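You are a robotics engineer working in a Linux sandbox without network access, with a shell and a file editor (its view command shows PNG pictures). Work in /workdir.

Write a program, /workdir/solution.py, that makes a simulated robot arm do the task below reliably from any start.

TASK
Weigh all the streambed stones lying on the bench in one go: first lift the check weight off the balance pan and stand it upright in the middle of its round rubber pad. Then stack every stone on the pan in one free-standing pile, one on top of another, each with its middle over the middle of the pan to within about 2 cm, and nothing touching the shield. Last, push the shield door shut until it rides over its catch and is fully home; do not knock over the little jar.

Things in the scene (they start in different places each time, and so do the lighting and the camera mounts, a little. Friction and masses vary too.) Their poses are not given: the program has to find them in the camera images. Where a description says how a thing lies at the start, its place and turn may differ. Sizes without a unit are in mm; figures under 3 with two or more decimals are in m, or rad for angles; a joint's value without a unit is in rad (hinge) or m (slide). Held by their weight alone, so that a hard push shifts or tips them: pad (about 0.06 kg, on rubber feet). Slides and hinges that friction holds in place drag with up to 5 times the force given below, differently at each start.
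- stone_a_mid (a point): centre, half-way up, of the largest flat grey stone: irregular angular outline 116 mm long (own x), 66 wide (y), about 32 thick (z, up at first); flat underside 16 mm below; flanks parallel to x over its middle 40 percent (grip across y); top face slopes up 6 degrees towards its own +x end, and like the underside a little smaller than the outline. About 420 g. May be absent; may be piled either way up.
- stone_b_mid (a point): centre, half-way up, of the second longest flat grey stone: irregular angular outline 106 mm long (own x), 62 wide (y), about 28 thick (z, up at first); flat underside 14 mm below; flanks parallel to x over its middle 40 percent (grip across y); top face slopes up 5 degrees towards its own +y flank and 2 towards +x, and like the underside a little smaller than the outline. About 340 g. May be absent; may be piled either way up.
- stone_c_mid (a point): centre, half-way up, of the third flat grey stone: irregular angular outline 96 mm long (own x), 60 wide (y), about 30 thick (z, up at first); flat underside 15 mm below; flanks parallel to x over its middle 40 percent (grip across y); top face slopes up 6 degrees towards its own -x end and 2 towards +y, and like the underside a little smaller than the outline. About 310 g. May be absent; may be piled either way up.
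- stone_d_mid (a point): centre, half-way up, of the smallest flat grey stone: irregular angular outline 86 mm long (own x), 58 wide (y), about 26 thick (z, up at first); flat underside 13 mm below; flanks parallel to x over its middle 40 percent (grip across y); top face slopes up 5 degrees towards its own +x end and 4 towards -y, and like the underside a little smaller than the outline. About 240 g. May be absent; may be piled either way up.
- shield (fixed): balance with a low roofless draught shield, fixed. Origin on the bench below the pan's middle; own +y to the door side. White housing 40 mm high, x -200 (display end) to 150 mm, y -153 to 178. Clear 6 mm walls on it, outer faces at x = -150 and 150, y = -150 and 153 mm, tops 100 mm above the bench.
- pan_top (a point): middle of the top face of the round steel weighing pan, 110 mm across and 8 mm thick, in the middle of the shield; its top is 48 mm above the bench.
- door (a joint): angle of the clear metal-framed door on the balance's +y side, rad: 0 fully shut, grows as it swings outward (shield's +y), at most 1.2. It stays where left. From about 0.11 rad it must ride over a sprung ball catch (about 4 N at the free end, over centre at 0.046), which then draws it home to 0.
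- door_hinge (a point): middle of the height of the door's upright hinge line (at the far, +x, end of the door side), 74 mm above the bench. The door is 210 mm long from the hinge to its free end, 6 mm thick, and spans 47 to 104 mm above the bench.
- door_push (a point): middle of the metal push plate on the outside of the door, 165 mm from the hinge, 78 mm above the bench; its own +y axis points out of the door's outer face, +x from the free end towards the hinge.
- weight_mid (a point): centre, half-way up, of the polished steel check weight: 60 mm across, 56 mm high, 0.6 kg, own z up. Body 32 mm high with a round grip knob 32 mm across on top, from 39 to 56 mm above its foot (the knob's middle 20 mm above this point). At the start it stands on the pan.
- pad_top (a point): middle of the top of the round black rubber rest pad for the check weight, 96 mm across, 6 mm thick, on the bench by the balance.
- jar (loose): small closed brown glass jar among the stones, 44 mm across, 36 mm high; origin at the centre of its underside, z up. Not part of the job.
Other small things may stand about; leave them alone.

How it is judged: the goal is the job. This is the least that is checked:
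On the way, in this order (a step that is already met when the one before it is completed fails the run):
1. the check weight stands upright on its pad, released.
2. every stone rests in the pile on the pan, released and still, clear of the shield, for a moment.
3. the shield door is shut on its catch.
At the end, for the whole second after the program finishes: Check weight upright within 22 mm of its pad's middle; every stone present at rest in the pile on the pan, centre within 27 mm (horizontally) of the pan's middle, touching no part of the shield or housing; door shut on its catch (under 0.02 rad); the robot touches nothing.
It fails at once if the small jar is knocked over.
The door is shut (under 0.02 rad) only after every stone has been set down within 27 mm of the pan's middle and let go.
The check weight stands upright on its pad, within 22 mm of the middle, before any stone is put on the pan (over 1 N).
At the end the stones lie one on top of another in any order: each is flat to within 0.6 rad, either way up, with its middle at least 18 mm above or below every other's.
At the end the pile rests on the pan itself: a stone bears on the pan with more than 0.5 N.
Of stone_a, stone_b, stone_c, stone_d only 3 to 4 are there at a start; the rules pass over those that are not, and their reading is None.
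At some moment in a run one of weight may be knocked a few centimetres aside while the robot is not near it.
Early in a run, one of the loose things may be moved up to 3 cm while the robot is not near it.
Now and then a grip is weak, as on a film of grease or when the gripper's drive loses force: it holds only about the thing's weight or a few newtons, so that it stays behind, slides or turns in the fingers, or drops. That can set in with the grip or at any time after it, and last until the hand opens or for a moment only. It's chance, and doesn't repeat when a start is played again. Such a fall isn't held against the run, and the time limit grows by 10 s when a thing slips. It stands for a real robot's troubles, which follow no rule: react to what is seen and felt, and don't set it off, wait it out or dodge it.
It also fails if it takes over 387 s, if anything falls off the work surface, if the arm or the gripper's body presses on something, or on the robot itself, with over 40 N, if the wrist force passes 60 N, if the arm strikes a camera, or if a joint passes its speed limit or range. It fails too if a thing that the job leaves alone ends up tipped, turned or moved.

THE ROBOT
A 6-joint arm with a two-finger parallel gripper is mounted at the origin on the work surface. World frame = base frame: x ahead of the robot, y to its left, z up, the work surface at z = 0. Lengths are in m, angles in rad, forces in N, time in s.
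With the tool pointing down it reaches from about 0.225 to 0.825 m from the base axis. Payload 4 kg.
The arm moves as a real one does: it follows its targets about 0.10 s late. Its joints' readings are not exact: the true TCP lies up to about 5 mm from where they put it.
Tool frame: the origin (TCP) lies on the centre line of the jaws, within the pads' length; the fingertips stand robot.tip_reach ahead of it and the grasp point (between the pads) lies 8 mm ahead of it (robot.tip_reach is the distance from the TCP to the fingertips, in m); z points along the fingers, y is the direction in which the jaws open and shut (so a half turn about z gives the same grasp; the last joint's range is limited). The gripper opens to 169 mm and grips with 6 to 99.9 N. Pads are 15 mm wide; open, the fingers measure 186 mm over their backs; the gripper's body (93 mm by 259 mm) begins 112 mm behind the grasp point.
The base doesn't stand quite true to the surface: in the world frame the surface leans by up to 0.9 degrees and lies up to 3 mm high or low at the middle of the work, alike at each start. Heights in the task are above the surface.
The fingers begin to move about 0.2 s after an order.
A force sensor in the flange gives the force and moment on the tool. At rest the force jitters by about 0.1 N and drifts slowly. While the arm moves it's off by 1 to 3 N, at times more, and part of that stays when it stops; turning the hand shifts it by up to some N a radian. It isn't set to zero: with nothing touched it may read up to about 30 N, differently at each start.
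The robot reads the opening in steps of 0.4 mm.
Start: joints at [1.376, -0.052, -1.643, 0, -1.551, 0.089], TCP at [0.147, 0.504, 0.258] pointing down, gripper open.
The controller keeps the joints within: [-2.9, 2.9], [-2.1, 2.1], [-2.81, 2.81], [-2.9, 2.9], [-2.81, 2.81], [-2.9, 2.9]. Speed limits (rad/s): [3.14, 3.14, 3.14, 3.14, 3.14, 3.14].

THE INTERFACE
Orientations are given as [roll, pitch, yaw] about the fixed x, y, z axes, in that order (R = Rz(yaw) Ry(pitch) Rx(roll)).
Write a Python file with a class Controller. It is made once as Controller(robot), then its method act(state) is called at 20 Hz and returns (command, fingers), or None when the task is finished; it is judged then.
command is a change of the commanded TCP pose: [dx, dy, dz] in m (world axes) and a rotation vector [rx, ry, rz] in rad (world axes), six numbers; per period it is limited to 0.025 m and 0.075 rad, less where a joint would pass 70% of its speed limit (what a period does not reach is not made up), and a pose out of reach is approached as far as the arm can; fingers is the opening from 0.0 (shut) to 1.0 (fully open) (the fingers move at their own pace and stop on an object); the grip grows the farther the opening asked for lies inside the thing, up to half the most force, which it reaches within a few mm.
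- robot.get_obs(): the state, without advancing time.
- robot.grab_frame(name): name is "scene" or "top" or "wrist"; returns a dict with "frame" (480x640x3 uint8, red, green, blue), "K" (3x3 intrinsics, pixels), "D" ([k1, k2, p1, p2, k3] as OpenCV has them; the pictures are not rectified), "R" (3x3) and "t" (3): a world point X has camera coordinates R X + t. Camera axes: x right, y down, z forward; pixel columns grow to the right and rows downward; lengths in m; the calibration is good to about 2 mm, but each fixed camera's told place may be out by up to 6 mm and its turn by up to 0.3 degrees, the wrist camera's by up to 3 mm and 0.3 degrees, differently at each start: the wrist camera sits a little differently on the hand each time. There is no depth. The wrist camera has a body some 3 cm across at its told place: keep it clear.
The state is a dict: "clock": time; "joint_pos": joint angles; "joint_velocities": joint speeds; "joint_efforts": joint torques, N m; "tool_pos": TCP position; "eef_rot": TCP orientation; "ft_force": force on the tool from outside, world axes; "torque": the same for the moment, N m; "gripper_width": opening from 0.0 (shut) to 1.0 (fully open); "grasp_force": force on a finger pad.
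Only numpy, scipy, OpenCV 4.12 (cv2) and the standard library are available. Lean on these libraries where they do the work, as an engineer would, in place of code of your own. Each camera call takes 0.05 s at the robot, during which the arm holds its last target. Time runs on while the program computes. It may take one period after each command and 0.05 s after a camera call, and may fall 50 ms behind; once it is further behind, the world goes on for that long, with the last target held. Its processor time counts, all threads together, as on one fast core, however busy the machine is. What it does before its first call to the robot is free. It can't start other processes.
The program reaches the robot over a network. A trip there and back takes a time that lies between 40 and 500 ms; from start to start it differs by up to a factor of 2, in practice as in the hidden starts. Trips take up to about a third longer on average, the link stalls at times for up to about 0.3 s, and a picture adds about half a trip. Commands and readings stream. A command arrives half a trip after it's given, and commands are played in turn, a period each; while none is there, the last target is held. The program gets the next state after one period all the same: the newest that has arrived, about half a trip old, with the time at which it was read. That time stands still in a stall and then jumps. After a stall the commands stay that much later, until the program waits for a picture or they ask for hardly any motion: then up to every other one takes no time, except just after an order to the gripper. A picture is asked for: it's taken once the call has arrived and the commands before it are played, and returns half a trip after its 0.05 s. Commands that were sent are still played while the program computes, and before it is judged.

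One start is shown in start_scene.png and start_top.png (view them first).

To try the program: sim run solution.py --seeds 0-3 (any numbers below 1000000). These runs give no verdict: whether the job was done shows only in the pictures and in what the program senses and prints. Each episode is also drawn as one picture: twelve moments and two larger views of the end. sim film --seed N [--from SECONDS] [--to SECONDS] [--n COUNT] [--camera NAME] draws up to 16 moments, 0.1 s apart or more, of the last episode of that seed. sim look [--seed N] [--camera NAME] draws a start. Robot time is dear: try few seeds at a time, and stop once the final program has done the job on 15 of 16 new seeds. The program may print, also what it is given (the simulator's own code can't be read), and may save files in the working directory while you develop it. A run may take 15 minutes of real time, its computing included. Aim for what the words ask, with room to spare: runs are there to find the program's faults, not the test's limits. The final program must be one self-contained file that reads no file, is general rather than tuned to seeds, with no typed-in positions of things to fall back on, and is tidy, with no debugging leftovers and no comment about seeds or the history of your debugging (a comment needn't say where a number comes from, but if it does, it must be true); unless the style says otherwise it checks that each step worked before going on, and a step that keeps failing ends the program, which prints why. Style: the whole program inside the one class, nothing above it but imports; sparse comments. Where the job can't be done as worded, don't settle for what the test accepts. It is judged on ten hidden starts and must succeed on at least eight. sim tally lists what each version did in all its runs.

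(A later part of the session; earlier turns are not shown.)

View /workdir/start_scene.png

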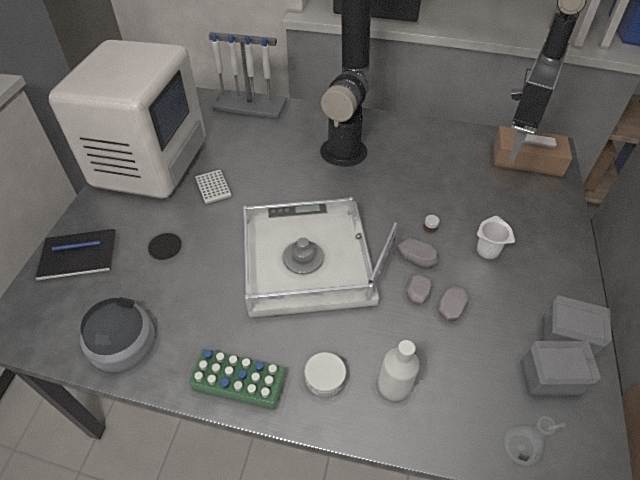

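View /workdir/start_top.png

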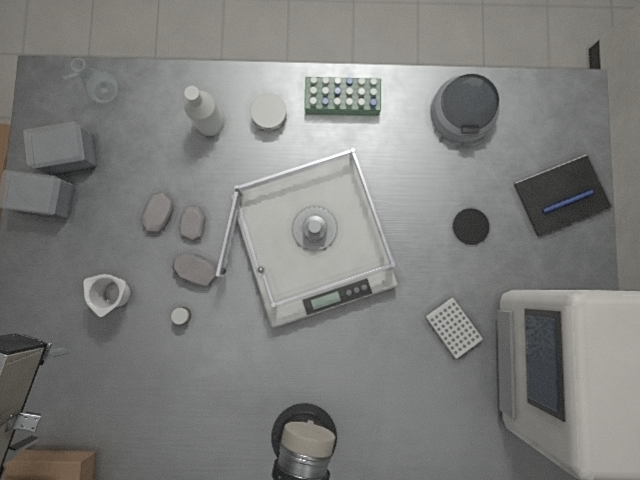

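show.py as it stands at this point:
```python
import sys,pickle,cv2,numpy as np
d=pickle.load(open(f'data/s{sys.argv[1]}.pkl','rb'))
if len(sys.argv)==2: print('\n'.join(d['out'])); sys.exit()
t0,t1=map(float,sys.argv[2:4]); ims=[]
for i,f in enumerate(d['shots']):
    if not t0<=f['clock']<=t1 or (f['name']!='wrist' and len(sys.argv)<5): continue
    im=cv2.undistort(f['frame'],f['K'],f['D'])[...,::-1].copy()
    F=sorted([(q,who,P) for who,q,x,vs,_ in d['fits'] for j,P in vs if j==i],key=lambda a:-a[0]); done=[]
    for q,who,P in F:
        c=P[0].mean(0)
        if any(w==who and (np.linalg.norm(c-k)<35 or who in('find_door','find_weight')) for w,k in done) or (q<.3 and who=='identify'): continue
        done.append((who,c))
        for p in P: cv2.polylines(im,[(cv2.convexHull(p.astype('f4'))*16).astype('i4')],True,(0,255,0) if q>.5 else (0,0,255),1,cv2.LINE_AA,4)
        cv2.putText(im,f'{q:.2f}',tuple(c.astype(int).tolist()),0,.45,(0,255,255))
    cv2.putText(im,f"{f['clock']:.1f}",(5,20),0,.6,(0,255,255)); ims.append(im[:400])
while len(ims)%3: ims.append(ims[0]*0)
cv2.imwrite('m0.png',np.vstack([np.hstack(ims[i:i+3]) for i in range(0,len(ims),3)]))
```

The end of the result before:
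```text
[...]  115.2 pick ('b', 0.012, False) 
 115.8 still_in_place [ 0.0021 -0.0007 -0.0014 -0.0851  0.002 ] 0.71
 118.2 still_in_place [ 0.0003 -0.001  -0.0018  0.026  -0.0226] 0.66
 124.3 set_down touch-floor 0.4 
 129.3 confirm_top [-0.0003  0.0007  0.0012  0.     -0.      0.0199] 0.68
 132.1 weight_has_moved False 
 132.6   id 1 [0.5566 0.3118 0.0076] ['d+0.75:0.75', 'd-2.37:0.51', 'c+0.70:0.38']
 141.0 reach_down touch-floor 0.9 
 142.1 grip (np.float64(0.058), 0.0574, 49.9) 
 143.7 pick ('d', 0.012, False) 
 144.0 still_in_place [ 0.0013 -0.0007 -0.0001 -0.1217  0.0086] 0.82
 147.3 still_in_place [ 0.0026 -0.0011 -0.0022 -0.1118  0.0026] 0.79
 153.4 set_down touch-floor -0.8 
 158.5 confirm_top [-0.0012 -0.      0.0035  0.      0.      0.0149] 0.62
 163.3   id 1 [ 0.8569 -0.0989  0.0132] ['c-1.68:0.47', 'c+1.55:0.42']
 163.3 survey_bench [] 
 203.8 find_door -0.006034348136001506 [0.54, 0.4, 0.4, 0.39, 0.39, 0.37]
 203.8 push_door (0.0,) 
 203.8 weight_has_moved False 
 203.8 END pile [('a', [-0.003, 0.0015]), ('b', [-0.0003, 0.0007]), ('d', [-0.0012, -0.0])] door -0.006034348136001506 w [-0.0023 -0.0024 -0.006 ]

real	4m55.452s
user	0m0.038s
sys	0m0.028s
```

```bash
cd /workdir; cat > lg.py <<'E'
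import sys,pickle,numpy as np
np.set_printoptions(precision=1,suppress=True,linewidth=200)
L=pickle.load(open(f'data/s{sys.argv[1]}.pkl','rb'))['log']; t0,t1=map(float,sys.argv[2:4]); k=int(sys.argv[4])
L=L[(L[:,0]>t0)&(L[:,0]<t1)]
for r in L[::k]: print(f'{r[0]:.2f}',r[1:4]*1e3,'cmd-pos',(r[12:15]-r[1:4])*1e3,'F',r[4:7]-L[0,4:7],f'w {r[10]*1e3:.1f} g {r[11]:.0f}')
E
python3 lg.py 0 115 119.5 2; echo; python3 lg.py 1 168 203 14; echo; python3 lg.py 1 80 89 5;  python3 show.py 0 50 96
```

View /workdir/m0.png

View /workdir/pics/film_50_1.png

```text
115.02 [ 509.2 -239.    70.4] cmd-pos [ 0.1  0.  -0.1] F [0. 0. 0.] w 65.7 g 50
115.11 [ 509.2 -239.    70.4] cmd-pos [ 0.1  0.  -0.9] F [-0.1 -0.2 -0. ] w 65.7 g 50
115.21 [ 509.2 -239.1   70.4] cmd-pos [ 0.1  0.1 -1.6] F [-0.1 -0.  -0.1] w 65.7 g 50
115.31 [ 509.2 -239.    70.4] cmd-pos [ 0.1  0.1 -1.9] F [-0.2 -0.2  0.5] w 65.7 g 50
115.41 [ 509.3 -239.1   70. ] cmd-pos [ 0.   0.1 -1.6] F [ 0.1 -0.4 -0.2] w 65.7 g 50
115.52 [ 509.2 -239.1   69.2] cmd-pos [ 0.1  0.1 -1.5] F [-0.1 -0.7  0.2] w 65.7 g 50
115.61 [ 509.2 -239.    68.7] cmd-pos [ 0.1  0.  -1.7] F [ 0.3 -0.5  0.1] w 65.7 g 50
115.72 [ 509.2 -239.    68.5] cmd-pos [ 0.1  0.1 -1.8] F [ 0.5 -0.9 -0. ] w 65.7 g 50
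115.81 [ 509.3 -239.    68.1] cmd-pos [ 0.   0.1 -1.6] F [-0.  -0.9  0.4] w 65.7 g 50
115.92 [ 509.2 -239.    67.3] cmd-pos [ 0.1  0.  -1.5] F [ 0.2 -0.5 -0.3] w 65.7 g 50
116.01 [ 509.2 -239.    66.9] cmd-pos [ 0.1  0.  -1.8] F [-0.1 -0.4 -0.1] w 65.7 g 50
116.08 [ 509.2 -239.1   66.8] cmd-pos [ 0.1  0.1 -1.9] F [ 0.2 -0.5 -0.5] w 65.7 g 50
116.16 [ 509.2 -239.1   66.4] cmd-pos [ 0.   0.1 -1.9] F [-0.1 -0.9 -0.1] w 65.7 g 50
116.16 [ 509.2 -239.1   66.4] cmd-pos [ 0.   0.1 -1.9] F [-0.1 -0.9 -0.1] w 65.7 g 50
116.42 [ 509.2 -239.    65.2] cmd-pos [ 0.1  0.  -0.6] F [-0.4 -1.  -0.3] w 65.7 g 50
116.51 [ 509.2 -239.    65.1] cmd-pos [ 0.1  0.1 -1.3] F [-0.5 -0.9 -0.1] w 65.7 g 50
116.61 [ 509.3 -239.1   65.1] cmd-pos [-0.   0.1 -1.9] F [-0.6 -0.9 -0.1] w 65.7 g 50
116.71 [ 509.3 -239.1   64.9] cmd-pos [ 0.   0.1 -1.9] F [-0.7 -0.7  0.9] w 65.7 g 50
116.76 [ 509.3 -239.1   64.9] cmd-pos [-0.   0.1 -2. ] F [-0.7 -0.4  1.3] w 65.7 g 51
116.91 [ 509.3 -239.1   64.9] cmd-pos [ 0.   0.1 -1.9] F [-0.8 -0.5  6.3] w 65.7 g 51
117.02 [ 509.3 -239.1   64.8] cmd-pos [-0.   0.1 -0.1] F [-1.8  0.2 10.2] w 65.7 g 51
117.12 [ 509.3 -239.    64.8] cmd-pos [-0.   0.1 -0.1] F [-2.2  0.4 11.3] w 65.7 g 51
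117.21 [ 509.3 -239.1   64.8] cmd-pos [-0.   0.1 -0.1] F [-1.8  0.4 11.6] w 65.7 g 51
117.29 [ 509.3 -239.1   64.8] cmd-pos [ 0.   0.1 -0.1] F [-2.   0.4 11.5] w 65.7 g 51
117.42 [ 509.3 -239.1   64.8] cmd-pos [-0.   0.1 -0.1] F [-2.1  0.1 11.5] w 65.7 g 51
117.52 [ 509.3 -239.    64.8] cmd-pos [ 0.   0.1 -0.1] F [-2.   0.3 11.1] w 65.7 g 51
117.60 [ 509.3 -239.    64.8] cmd-pos [-0.   0.1 -0.1] F [-1.8  0.1 11.1] w 65.7 g 51
117.70 [ 509.1 -237.3   64.8] cmd-pos [ 0.2 -1.6 -0.1] F [-5.1  3.6 14.9] w 71.0 g 5
117.80 [ 508.1 -232.4   65.1] cmd-pos [ 1.2 -6.6 -0.5] F [-7.1 18.5 27. ] w 81.8 g 11
117.91 [ 508.  -231.7   65.2] cmd-pos [ 1.3 -7.2 -0.5] F [-7.8 18.2 25.3] w 83.2 g 11
118.00 [ 508.  -231.7   65.2] cmd-pos [ 1.3 -7.3 -0.5] F [-8.  17.9 25.4] w 83.2 g 11
118.11 [ 508.  -231.7   65.2] cmd-pos [ 1.3 -7.3  0.9] F [-8.1 17.7 25.3] w 83.6 g 11
118.19 [ 507.9 -231.6   65.2] cmd-pos [ 1.3 -7.4  4.7] F [-8.  17.8 25.6] w 83.6 g 11
118.29 [ 508.  -231.7   65.2] cmd-pos [ 1.3 -7.3 10.3] F [-7.8 17.8 25.3] w 83.6 g 11
118.41 [ 508.5 -233.3   65.2] cmd-pos [ 0.8 -5.7 17.1] F [-1.1  3.4  7. ] w 83.6 g 2
118.52 [ 509.3 -236.5   66. ] cmd-pos [-0.4  1.3 -0.7] F [ 0.9 -0.7  3.4] w 83.6 g 0
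118.59 [ 508.4 -237.8   69.6] cmd-pos [ 0.4  2.6 -2.3] F [-0.2  0.1  3. ] w 83.6 g 0
118.72 [ 508.4 -239.2   78.8] cmd-pos [ 0.4  4.  -6.1] F [-0.4 -0.1  3.6] w 83.6 g 0
118.82 [ 510.5 -238.9   75.4] cmd-pos [-1.6  3.7  5.4] F [ 1.7 -1.1  3.1] w 83.6 g 0
118.92 [ 508.6 -235.9   70.2] cmd-pos [ 0.3  0.7 20.6] F [-0.1 -0.7  3. ] w 83.6 g 0
119.00 [ 509.4 -235.4   70.6] cmd-pos [-0.6  0.2 31.3] F [ 3.1 -1.9  1.9] w 83.6 g 0
119.10 [ 507.2 -235.    75.7] cmd-pos [ 1.6 -0.2 37.8] F [-0.3 -1.   3.1] w 83.6 g 0
119.21 [ 507.  -235.5   86.3] cmd-pos [ 1.9  0.3 38.3] F [-0.2 -0.6  3.7] w 83.6 g 0
119.30 [ 508.2 -236.5   96.9] cmd-pos [ 0.6  1.2 37.7] F [ 0.2 -1.1  3.6] w 83.6 g 0
119.41 [ 508.7 -236.4  109.8] cmd-pos [ 0.1  1.2 32.8] F [ 0.3 -0.1  2.8] w 83.6 g 0

168.03 [542.8  27.4 154.7] cmd-pos [  0.   -0.2 -16.2] F [0. 0. 0.] w 0.4 g 0
168.72 [542.7  27.2 102.8] cmd-pos [  0.1   0.1 -19.6] F [-0.1 -0.7  1.6] w 0.4 g 0
169.43 [540.   26.   82.2] cmd-pos [-5.5 -5.4  0.9] F [0.8 0.5 1.8] w 0.4 g 0
170.12 [525.9  12.5  83.3] cmd-pos [-9.1 -9.7 -0.2] F [0.7 0.7 1.6] w 0.4 g 0
170.83 [507.5  -8.1  83.4] cmd-pos [ -8.1 -13.5  -0.3] F [1.  2.1 2.2] w 0.4 g 1
171.53 [492.4 -32.8  83.4] cmd-pos [ -4.1 -11.3  -0.2] F [2.1 2.3 1.1] w 0.4 g 1
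172.23 [485.2 -51.7  83.2] cmd-pos [-0.4 -2.4 -0. ] F [1.2 2.9 2.3] w 0.4 g 1
172.93 [484.8 -54.1  83.2] cmd-pos [-0.6 -3.1 -0.1] F [2.  2.9 1.3] w 0.4 g 0
173.63 [483.1 -61.9  83.3] cmd-pos [-0.7 -3.4 -0.1] F [1.5 3.3 2. ] w 0.4 g 1
174.32 [481.9 -67.7  83.3] cmd-pos [-0.8 -3.6 -0.2] F [2.1 8.2 2.1] w 0.4 g 3
175.03 [480.7 -74.4  83.4] cmd-pos [-0.3  0.1 -0.2] F [3.1 3.8 1.6] w 0.4 g 1
175.73 [480.3 -77.9  83.3] cmd-pos [-1.1 -1.9 -0.1] F [2.6 2.2 1.5] w 0.4 g 0
176.43 [479.3 -81.1  83.3] cmd-pos [-0.8 -2.  -0.1] F [5.6 7.9 0.8] w 0.4 g 3
177.12 [479.3 -81.1  83.3] cmd-pos [-0.8 -2.  -0.1] F [5.5 7.9 0.8] w 0.4 g 3
177.83 [479.3 -81.1  83.3] cmd-pos [-0.8 -2.  -0.1] F [5.8 7.8 0.9] w 0.4 g 3
178.53 [479.3 -81.1  83.3] cmd-pos [-0.8 -2.  -0.1] F [5.5 7.8 0.9] w 0.4 g 3
179.22 [479.3 -81.1  83.3] cmd-pos [-0.8 -2.  -0.1] F [5.7 7.8 0.8] w 0.4 g 3
179.93 [479.3 -81.1  83.3] cmd-pos [-0.8 -2.  -0.1] F [5.6 7.7 0.8] w 0.4 g 3
180.63 [479.3 -81.1  83.3] cmd-pos [-0.8 -2.  -0.1] F [5.7 7.9 0.8] w 0.4 g 3
181.32 [479.3 -81.1  83.3] cmd-pos [-0.8 -2.  -0.1] F [5.4 7.9 0.8] w 0.4 g 3
181.97 [479.3 -81.1  83.3] cmd-pos [-0.8 -2.  -0.1] F [5.4 7.8 0.9] w 0.4 g 3
182.72 [479.3 -81.1  83.3] cmd-pos [-0.8 -2.  -0.1] F [5.6 8.  1. ] w 0.4 g 3
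183.43 [479.3 -81.1  83.3] cmd-pos [-0.8 -2.  -0.1] F [5.6 8.  0.6] w 0.4 g 3
184.13 [479.3 -81.1  83.3] cmd-pos [-0.8 -2.  -0.1] F [5.8 7.9 0.7] w 0.4 g 3
184.83 [479.3 -81.1  83.3] cmd-pos [-0.8 -2.  -0.1] F [5.6 8.  0.9] w 0.4 g 3
185.53 [479.3 -81.1  83.3] cmd-pos [-0.8 -2.  -0.1] F [5.6 7.9 0.5] w 0.4 g 3
186.23 [479.3 -81.1  83.3] cmd-pos [-0.8 -2.  -0.2] F [5.8 7.9 0.8] w 0.4 g 3
186.93 [479.3 -81.1  83.3] cmd-pos [-0.8 -2.  -0.1] F [5.6 8.  0.6] w 0.4 g 3
187.63 [479.3 -81.1  83.3] cmd-pos [-0.8 -2.  -0.2] F [5.5 7.8 0.9] w 0.4 g 3
188.33 [479.3 -81.1  83.3] cmd-pos [-0.8 -2.  -0.1] F [5.6 7.9 0.6] w 0.4 g 3
189.02 [479.3 -81.1  83.3] cmd-pos [-0.8 -2.  -0.1] F [5.9 7.9 0.9] w 0.4 g 3
189.73 [479.3 -81.1  83.3] cmd-pos [-0.8 -2.  -0.1] F [5.3 7.9 0.6] w 0.4 g 3
190.43 [479.3 -81.1  83.3] cmd-pos [-0.8 -2.  -0.1] F [5.6 7.9 0.8] w 0.4 g 3
191.13 [479.3 -81.1  83.3] cmd-pos [-0.8 -2.  -0.1] F [5.5 8.  0.7] w 0.4 g 3
191.83 [479.3 -81.1  83.3] cmd-pos [-0.8 -2.  -0.1] F [5.6 8.  0.6] w 0.4 g 3
192.53 [479.3 -81.1  83.3] cmd-pos [-0.8 -2.  -0.1] F [5.5 7.8 0.5] w 0.4 g 3
193.23 [479.3 -81.1  83.3] cmd-pos [-0.8 -2.  -0.1] F [5.5 8.  0.6] w 0.4 g 3
193.93 [479.3 -81.1  83.3] cmd-pos [-0.8 -2.  -0.2] F [5.5 8.  0.7] w 0.4 g 3
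194.62 [479.3 -81.1  83.3] cmd-pos [-0.8 -2.  -0.1] F [5.6 8.  0.6] w 0.4 g 3
195.33 [479.3 -81.1  83.3] cmd-pos [-0.8 -2.  -0.1] F [5.5 7.7 0.7] w 0.4 g 3
196.02 [479.3 -81.1  83.3] cmd-pos [-0.7 -2.  -0.1] F [5.5 8.1 0.7] w 0.4 g 3
196.73 [479.3 -81.1  83.3] cmd-pos [-0.8 -2.  -0.1] F [5.7 8.1 0.7] w 0.4 g 3
197.43 [479.3 -81.1  83.3] cmd-pos [-0.8 -2.  -0.1] F [5.6 8.  0.6] w 0.4 g 3
198.13 [479.3 -81.1  83.3] cmd-pos [-0.8 -2.  -0.2] F [5.6 8.1 0.5] w 0.4 g 3
198.83 [479.3 -81.1  83.3] cmd-pos [-0.8 -2.  -0.1] F [5.8 8.1 0.5] w 0.4 g 3
199.53 [479.3 -81.1  83.3] cmd-pos [-0.8 -2.  -0.1] F [5.9 8.1 0.6] w 0.4 g 3
200.22 [479.3 -81.1  83.3] cmd-pos [-0.7 -1.7 -0.1] F [5.8 8.1 0.6] w 0.4 g 3
200.93 [478.7 -78.2  83.3] cmd-pos [ 1.6 15.  -0.1] F [3.3 0.5 1.3] w 0.4 g 0
201.62 [477.8 -63.3  90.9] cmd-pos [ 2.5  0.2 65.7] F [2.1 0.9 0.6] w 25.8 g 0
202.33 [480.4 -63.5 190. ] cmd-pos [-0.1  0.3 40. ] F [3.  1.5 1.5] w 168.7 g 0

80.08 [466.5 241.1 150.5] cmd-pos [-0.4  0.3 -0.5] F [0. 0. 0.] w 169.0 g 0
80.88 [466.  241.5 150.1] cmd-pos [-0.  -0.4 -0.1] F [ 0.4  0.2 -0.6] w 169.0 g 0
81.13 [465.9 241.3 149.8] cmd-pos [ 0.2 -0.3  0.2] F [ 0.5 -0.3 -0.3] w 145.7 g 0
81.38 [465.8 241.3 149.7] cmd-pos [ 0.2 -0.3  0.3] F [ 0.2 -0.6 -0.2] w 90.1 g 0
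81.63 [465.8 241.3 149.7] cmd-pos [ 0.2 -0.3 -9.4] F [ 0.3 -0.6 -0. ] w 86.1 g 0
81.87 [466.3 241.3 144.9] cmd-pos [ -0.2  -0.3 -34.4] F [ 0.3 -0.3  0.6] w 86.1 g 0
82.12 [466.1 241.  116.2] cmd-pos [ -0.1   0.  -39.1] F [ 0.9 -0.3 -0.5] w 86.1 g 0
82.38 [465.9 240.8  81. ] cmd-pos [  0.1   0.2 -23.3] F [ 0.3 -0.4 -1.3] w 86.1 g 0
82.63 [465.8 240.8  59.4] cmd-pos [ 0.2  0.3 -2.3] F [ 0.  -0.2 -0.5] w 86.1 g 0
82.88 [466.2 241.   57.3] cmd-pos [-0.2  0.  -0.3] F [0.6 0.1 0.4] w 86.1 g 0
83.12 [466.2 241.   57.3] cmd-pos [-0.2  0.  -3.5] F [0.6 0.1 0.2] w 86.1 g 0
83.38 [466.1 240.9  54.6] cmd-pos [-0.   0.1 -3.5] F [-0.1  0.  -0.5] w 86.1 g 0
83.61 [466.1 240.9  52. ] cmd-pos [-0.   0.1 -4. ] F [ 0.   0.2 -0.4] w 86.1 g 0
83.88 [466.  240.9  49. ] cmd-pos [ 0.   0.1 -3.7] F [ 0.2 -0.3 -0.6] w 86.1 g 0
84.13 [466.1 240.9  46.6] cmd-pos [-0.1  0.1 -3.5] F [ 0.1 -0.1 -0.3] w 86.1 g 0
84.38 [466.1 240.9  44.1] cmd-pos [-0.   0.1 -3.9] F [ 0.2 -0.2  0.2] w 86.1 g 0
84.63 [466.  240.9  40.9] cmd-pos [ 0.   0.2 -3.8] F [ 0.3 -0.2 -0.1] w 86.1 g 0
84.88 [466.1 240.9  38.3] cmd-pos [-0.   0.1 -3.6] F [ 0.2 -0.1  0.1] w 86.1 g 0
85.12 [466.1 240.9  35.7] cmd-pos [-0.   0.1 -3.9] F [ 0.7 -0.5 -0.1] w 86.1 g 0
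85.38 [466.  240.9  32.6] cmd-pos [ 0.   0.1 -3.8] F [ 0.  -0.   0.4] w 86.1 g 0
85.62 [466.  241.   30.1] cmd-pos [-0.   0.1 -3.7] F [ 0.1 -0.1 -0.3] w 86.1 g 0
85.88 [466.  241.   27.2] cmd-pos [ 0.   0.1 -3.8] F [-0.1  0.  -0.4] w 86.1 g 0
86.11 [466.  241.   24.6] cmd-pos [ 0.   0.1 -3.5] F [-0.1 -0.4  0.2] w 86.1 g 0
86.38 [466.  241.   21.7] cmd-pos [ 0.   0.  -0.7] F [ 0.3 -0.3 -0.3] w 86.1 g 0
86.62 [466.  241.   21.2] cmd-pos [ 0.   0.1 -0.5] F [-0.3 -0.5 -0.4] w 86.1 g 0
86.88 [466.1 241.   21. ] cmd-pos [-0.   0.  -1.7] F [-0.3 -0.2  0. ] w 86.1 g 0
87.12 [466.  240.9  19.4] cmd-pos [ 0.1  0.1 -1.6] F [-0.3 -0.7 -0.2] w 86.1 g 0
87.36 [466.  241.   18.3] cmd-pos [ 0.   0.  -1.7] F [-0.4 -0.6  0.1] w 86.1 g 0
87.62 [466.  241.   16.9] cmd-pos [ 0.   0.1 -1.7] F [ 0.5 -0.1  0.3] w 86.1 g 0
87.88 [466.  241.   15.4] cmd-pos [ 0.   0.1 -1.6] F [0.1 0.1 0.3] w 86.1 g 0
88.13 [466.  241.   14.7] cmd-pos [ 0.   0.  -1.9] F [-1.  -0.2  5.4] w 86.1 g 3
88.38 [466.  241.   14.6] cmd-pos [0.  0.1 1.4] F [-1.6 -0.3  9.7] w 86.1 g 5
88.63 [466.  241.   14.7] cmd-pos [0.  0.  2.9] F [-0.2 -0.2  4. ] w 86.1 g 2
88.88 [464.8 240.2  15.4] cmd-pos [1.2 0.8 2.1] F [ 0.4 -0.2 -0.4] w 86.1 g 0
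```

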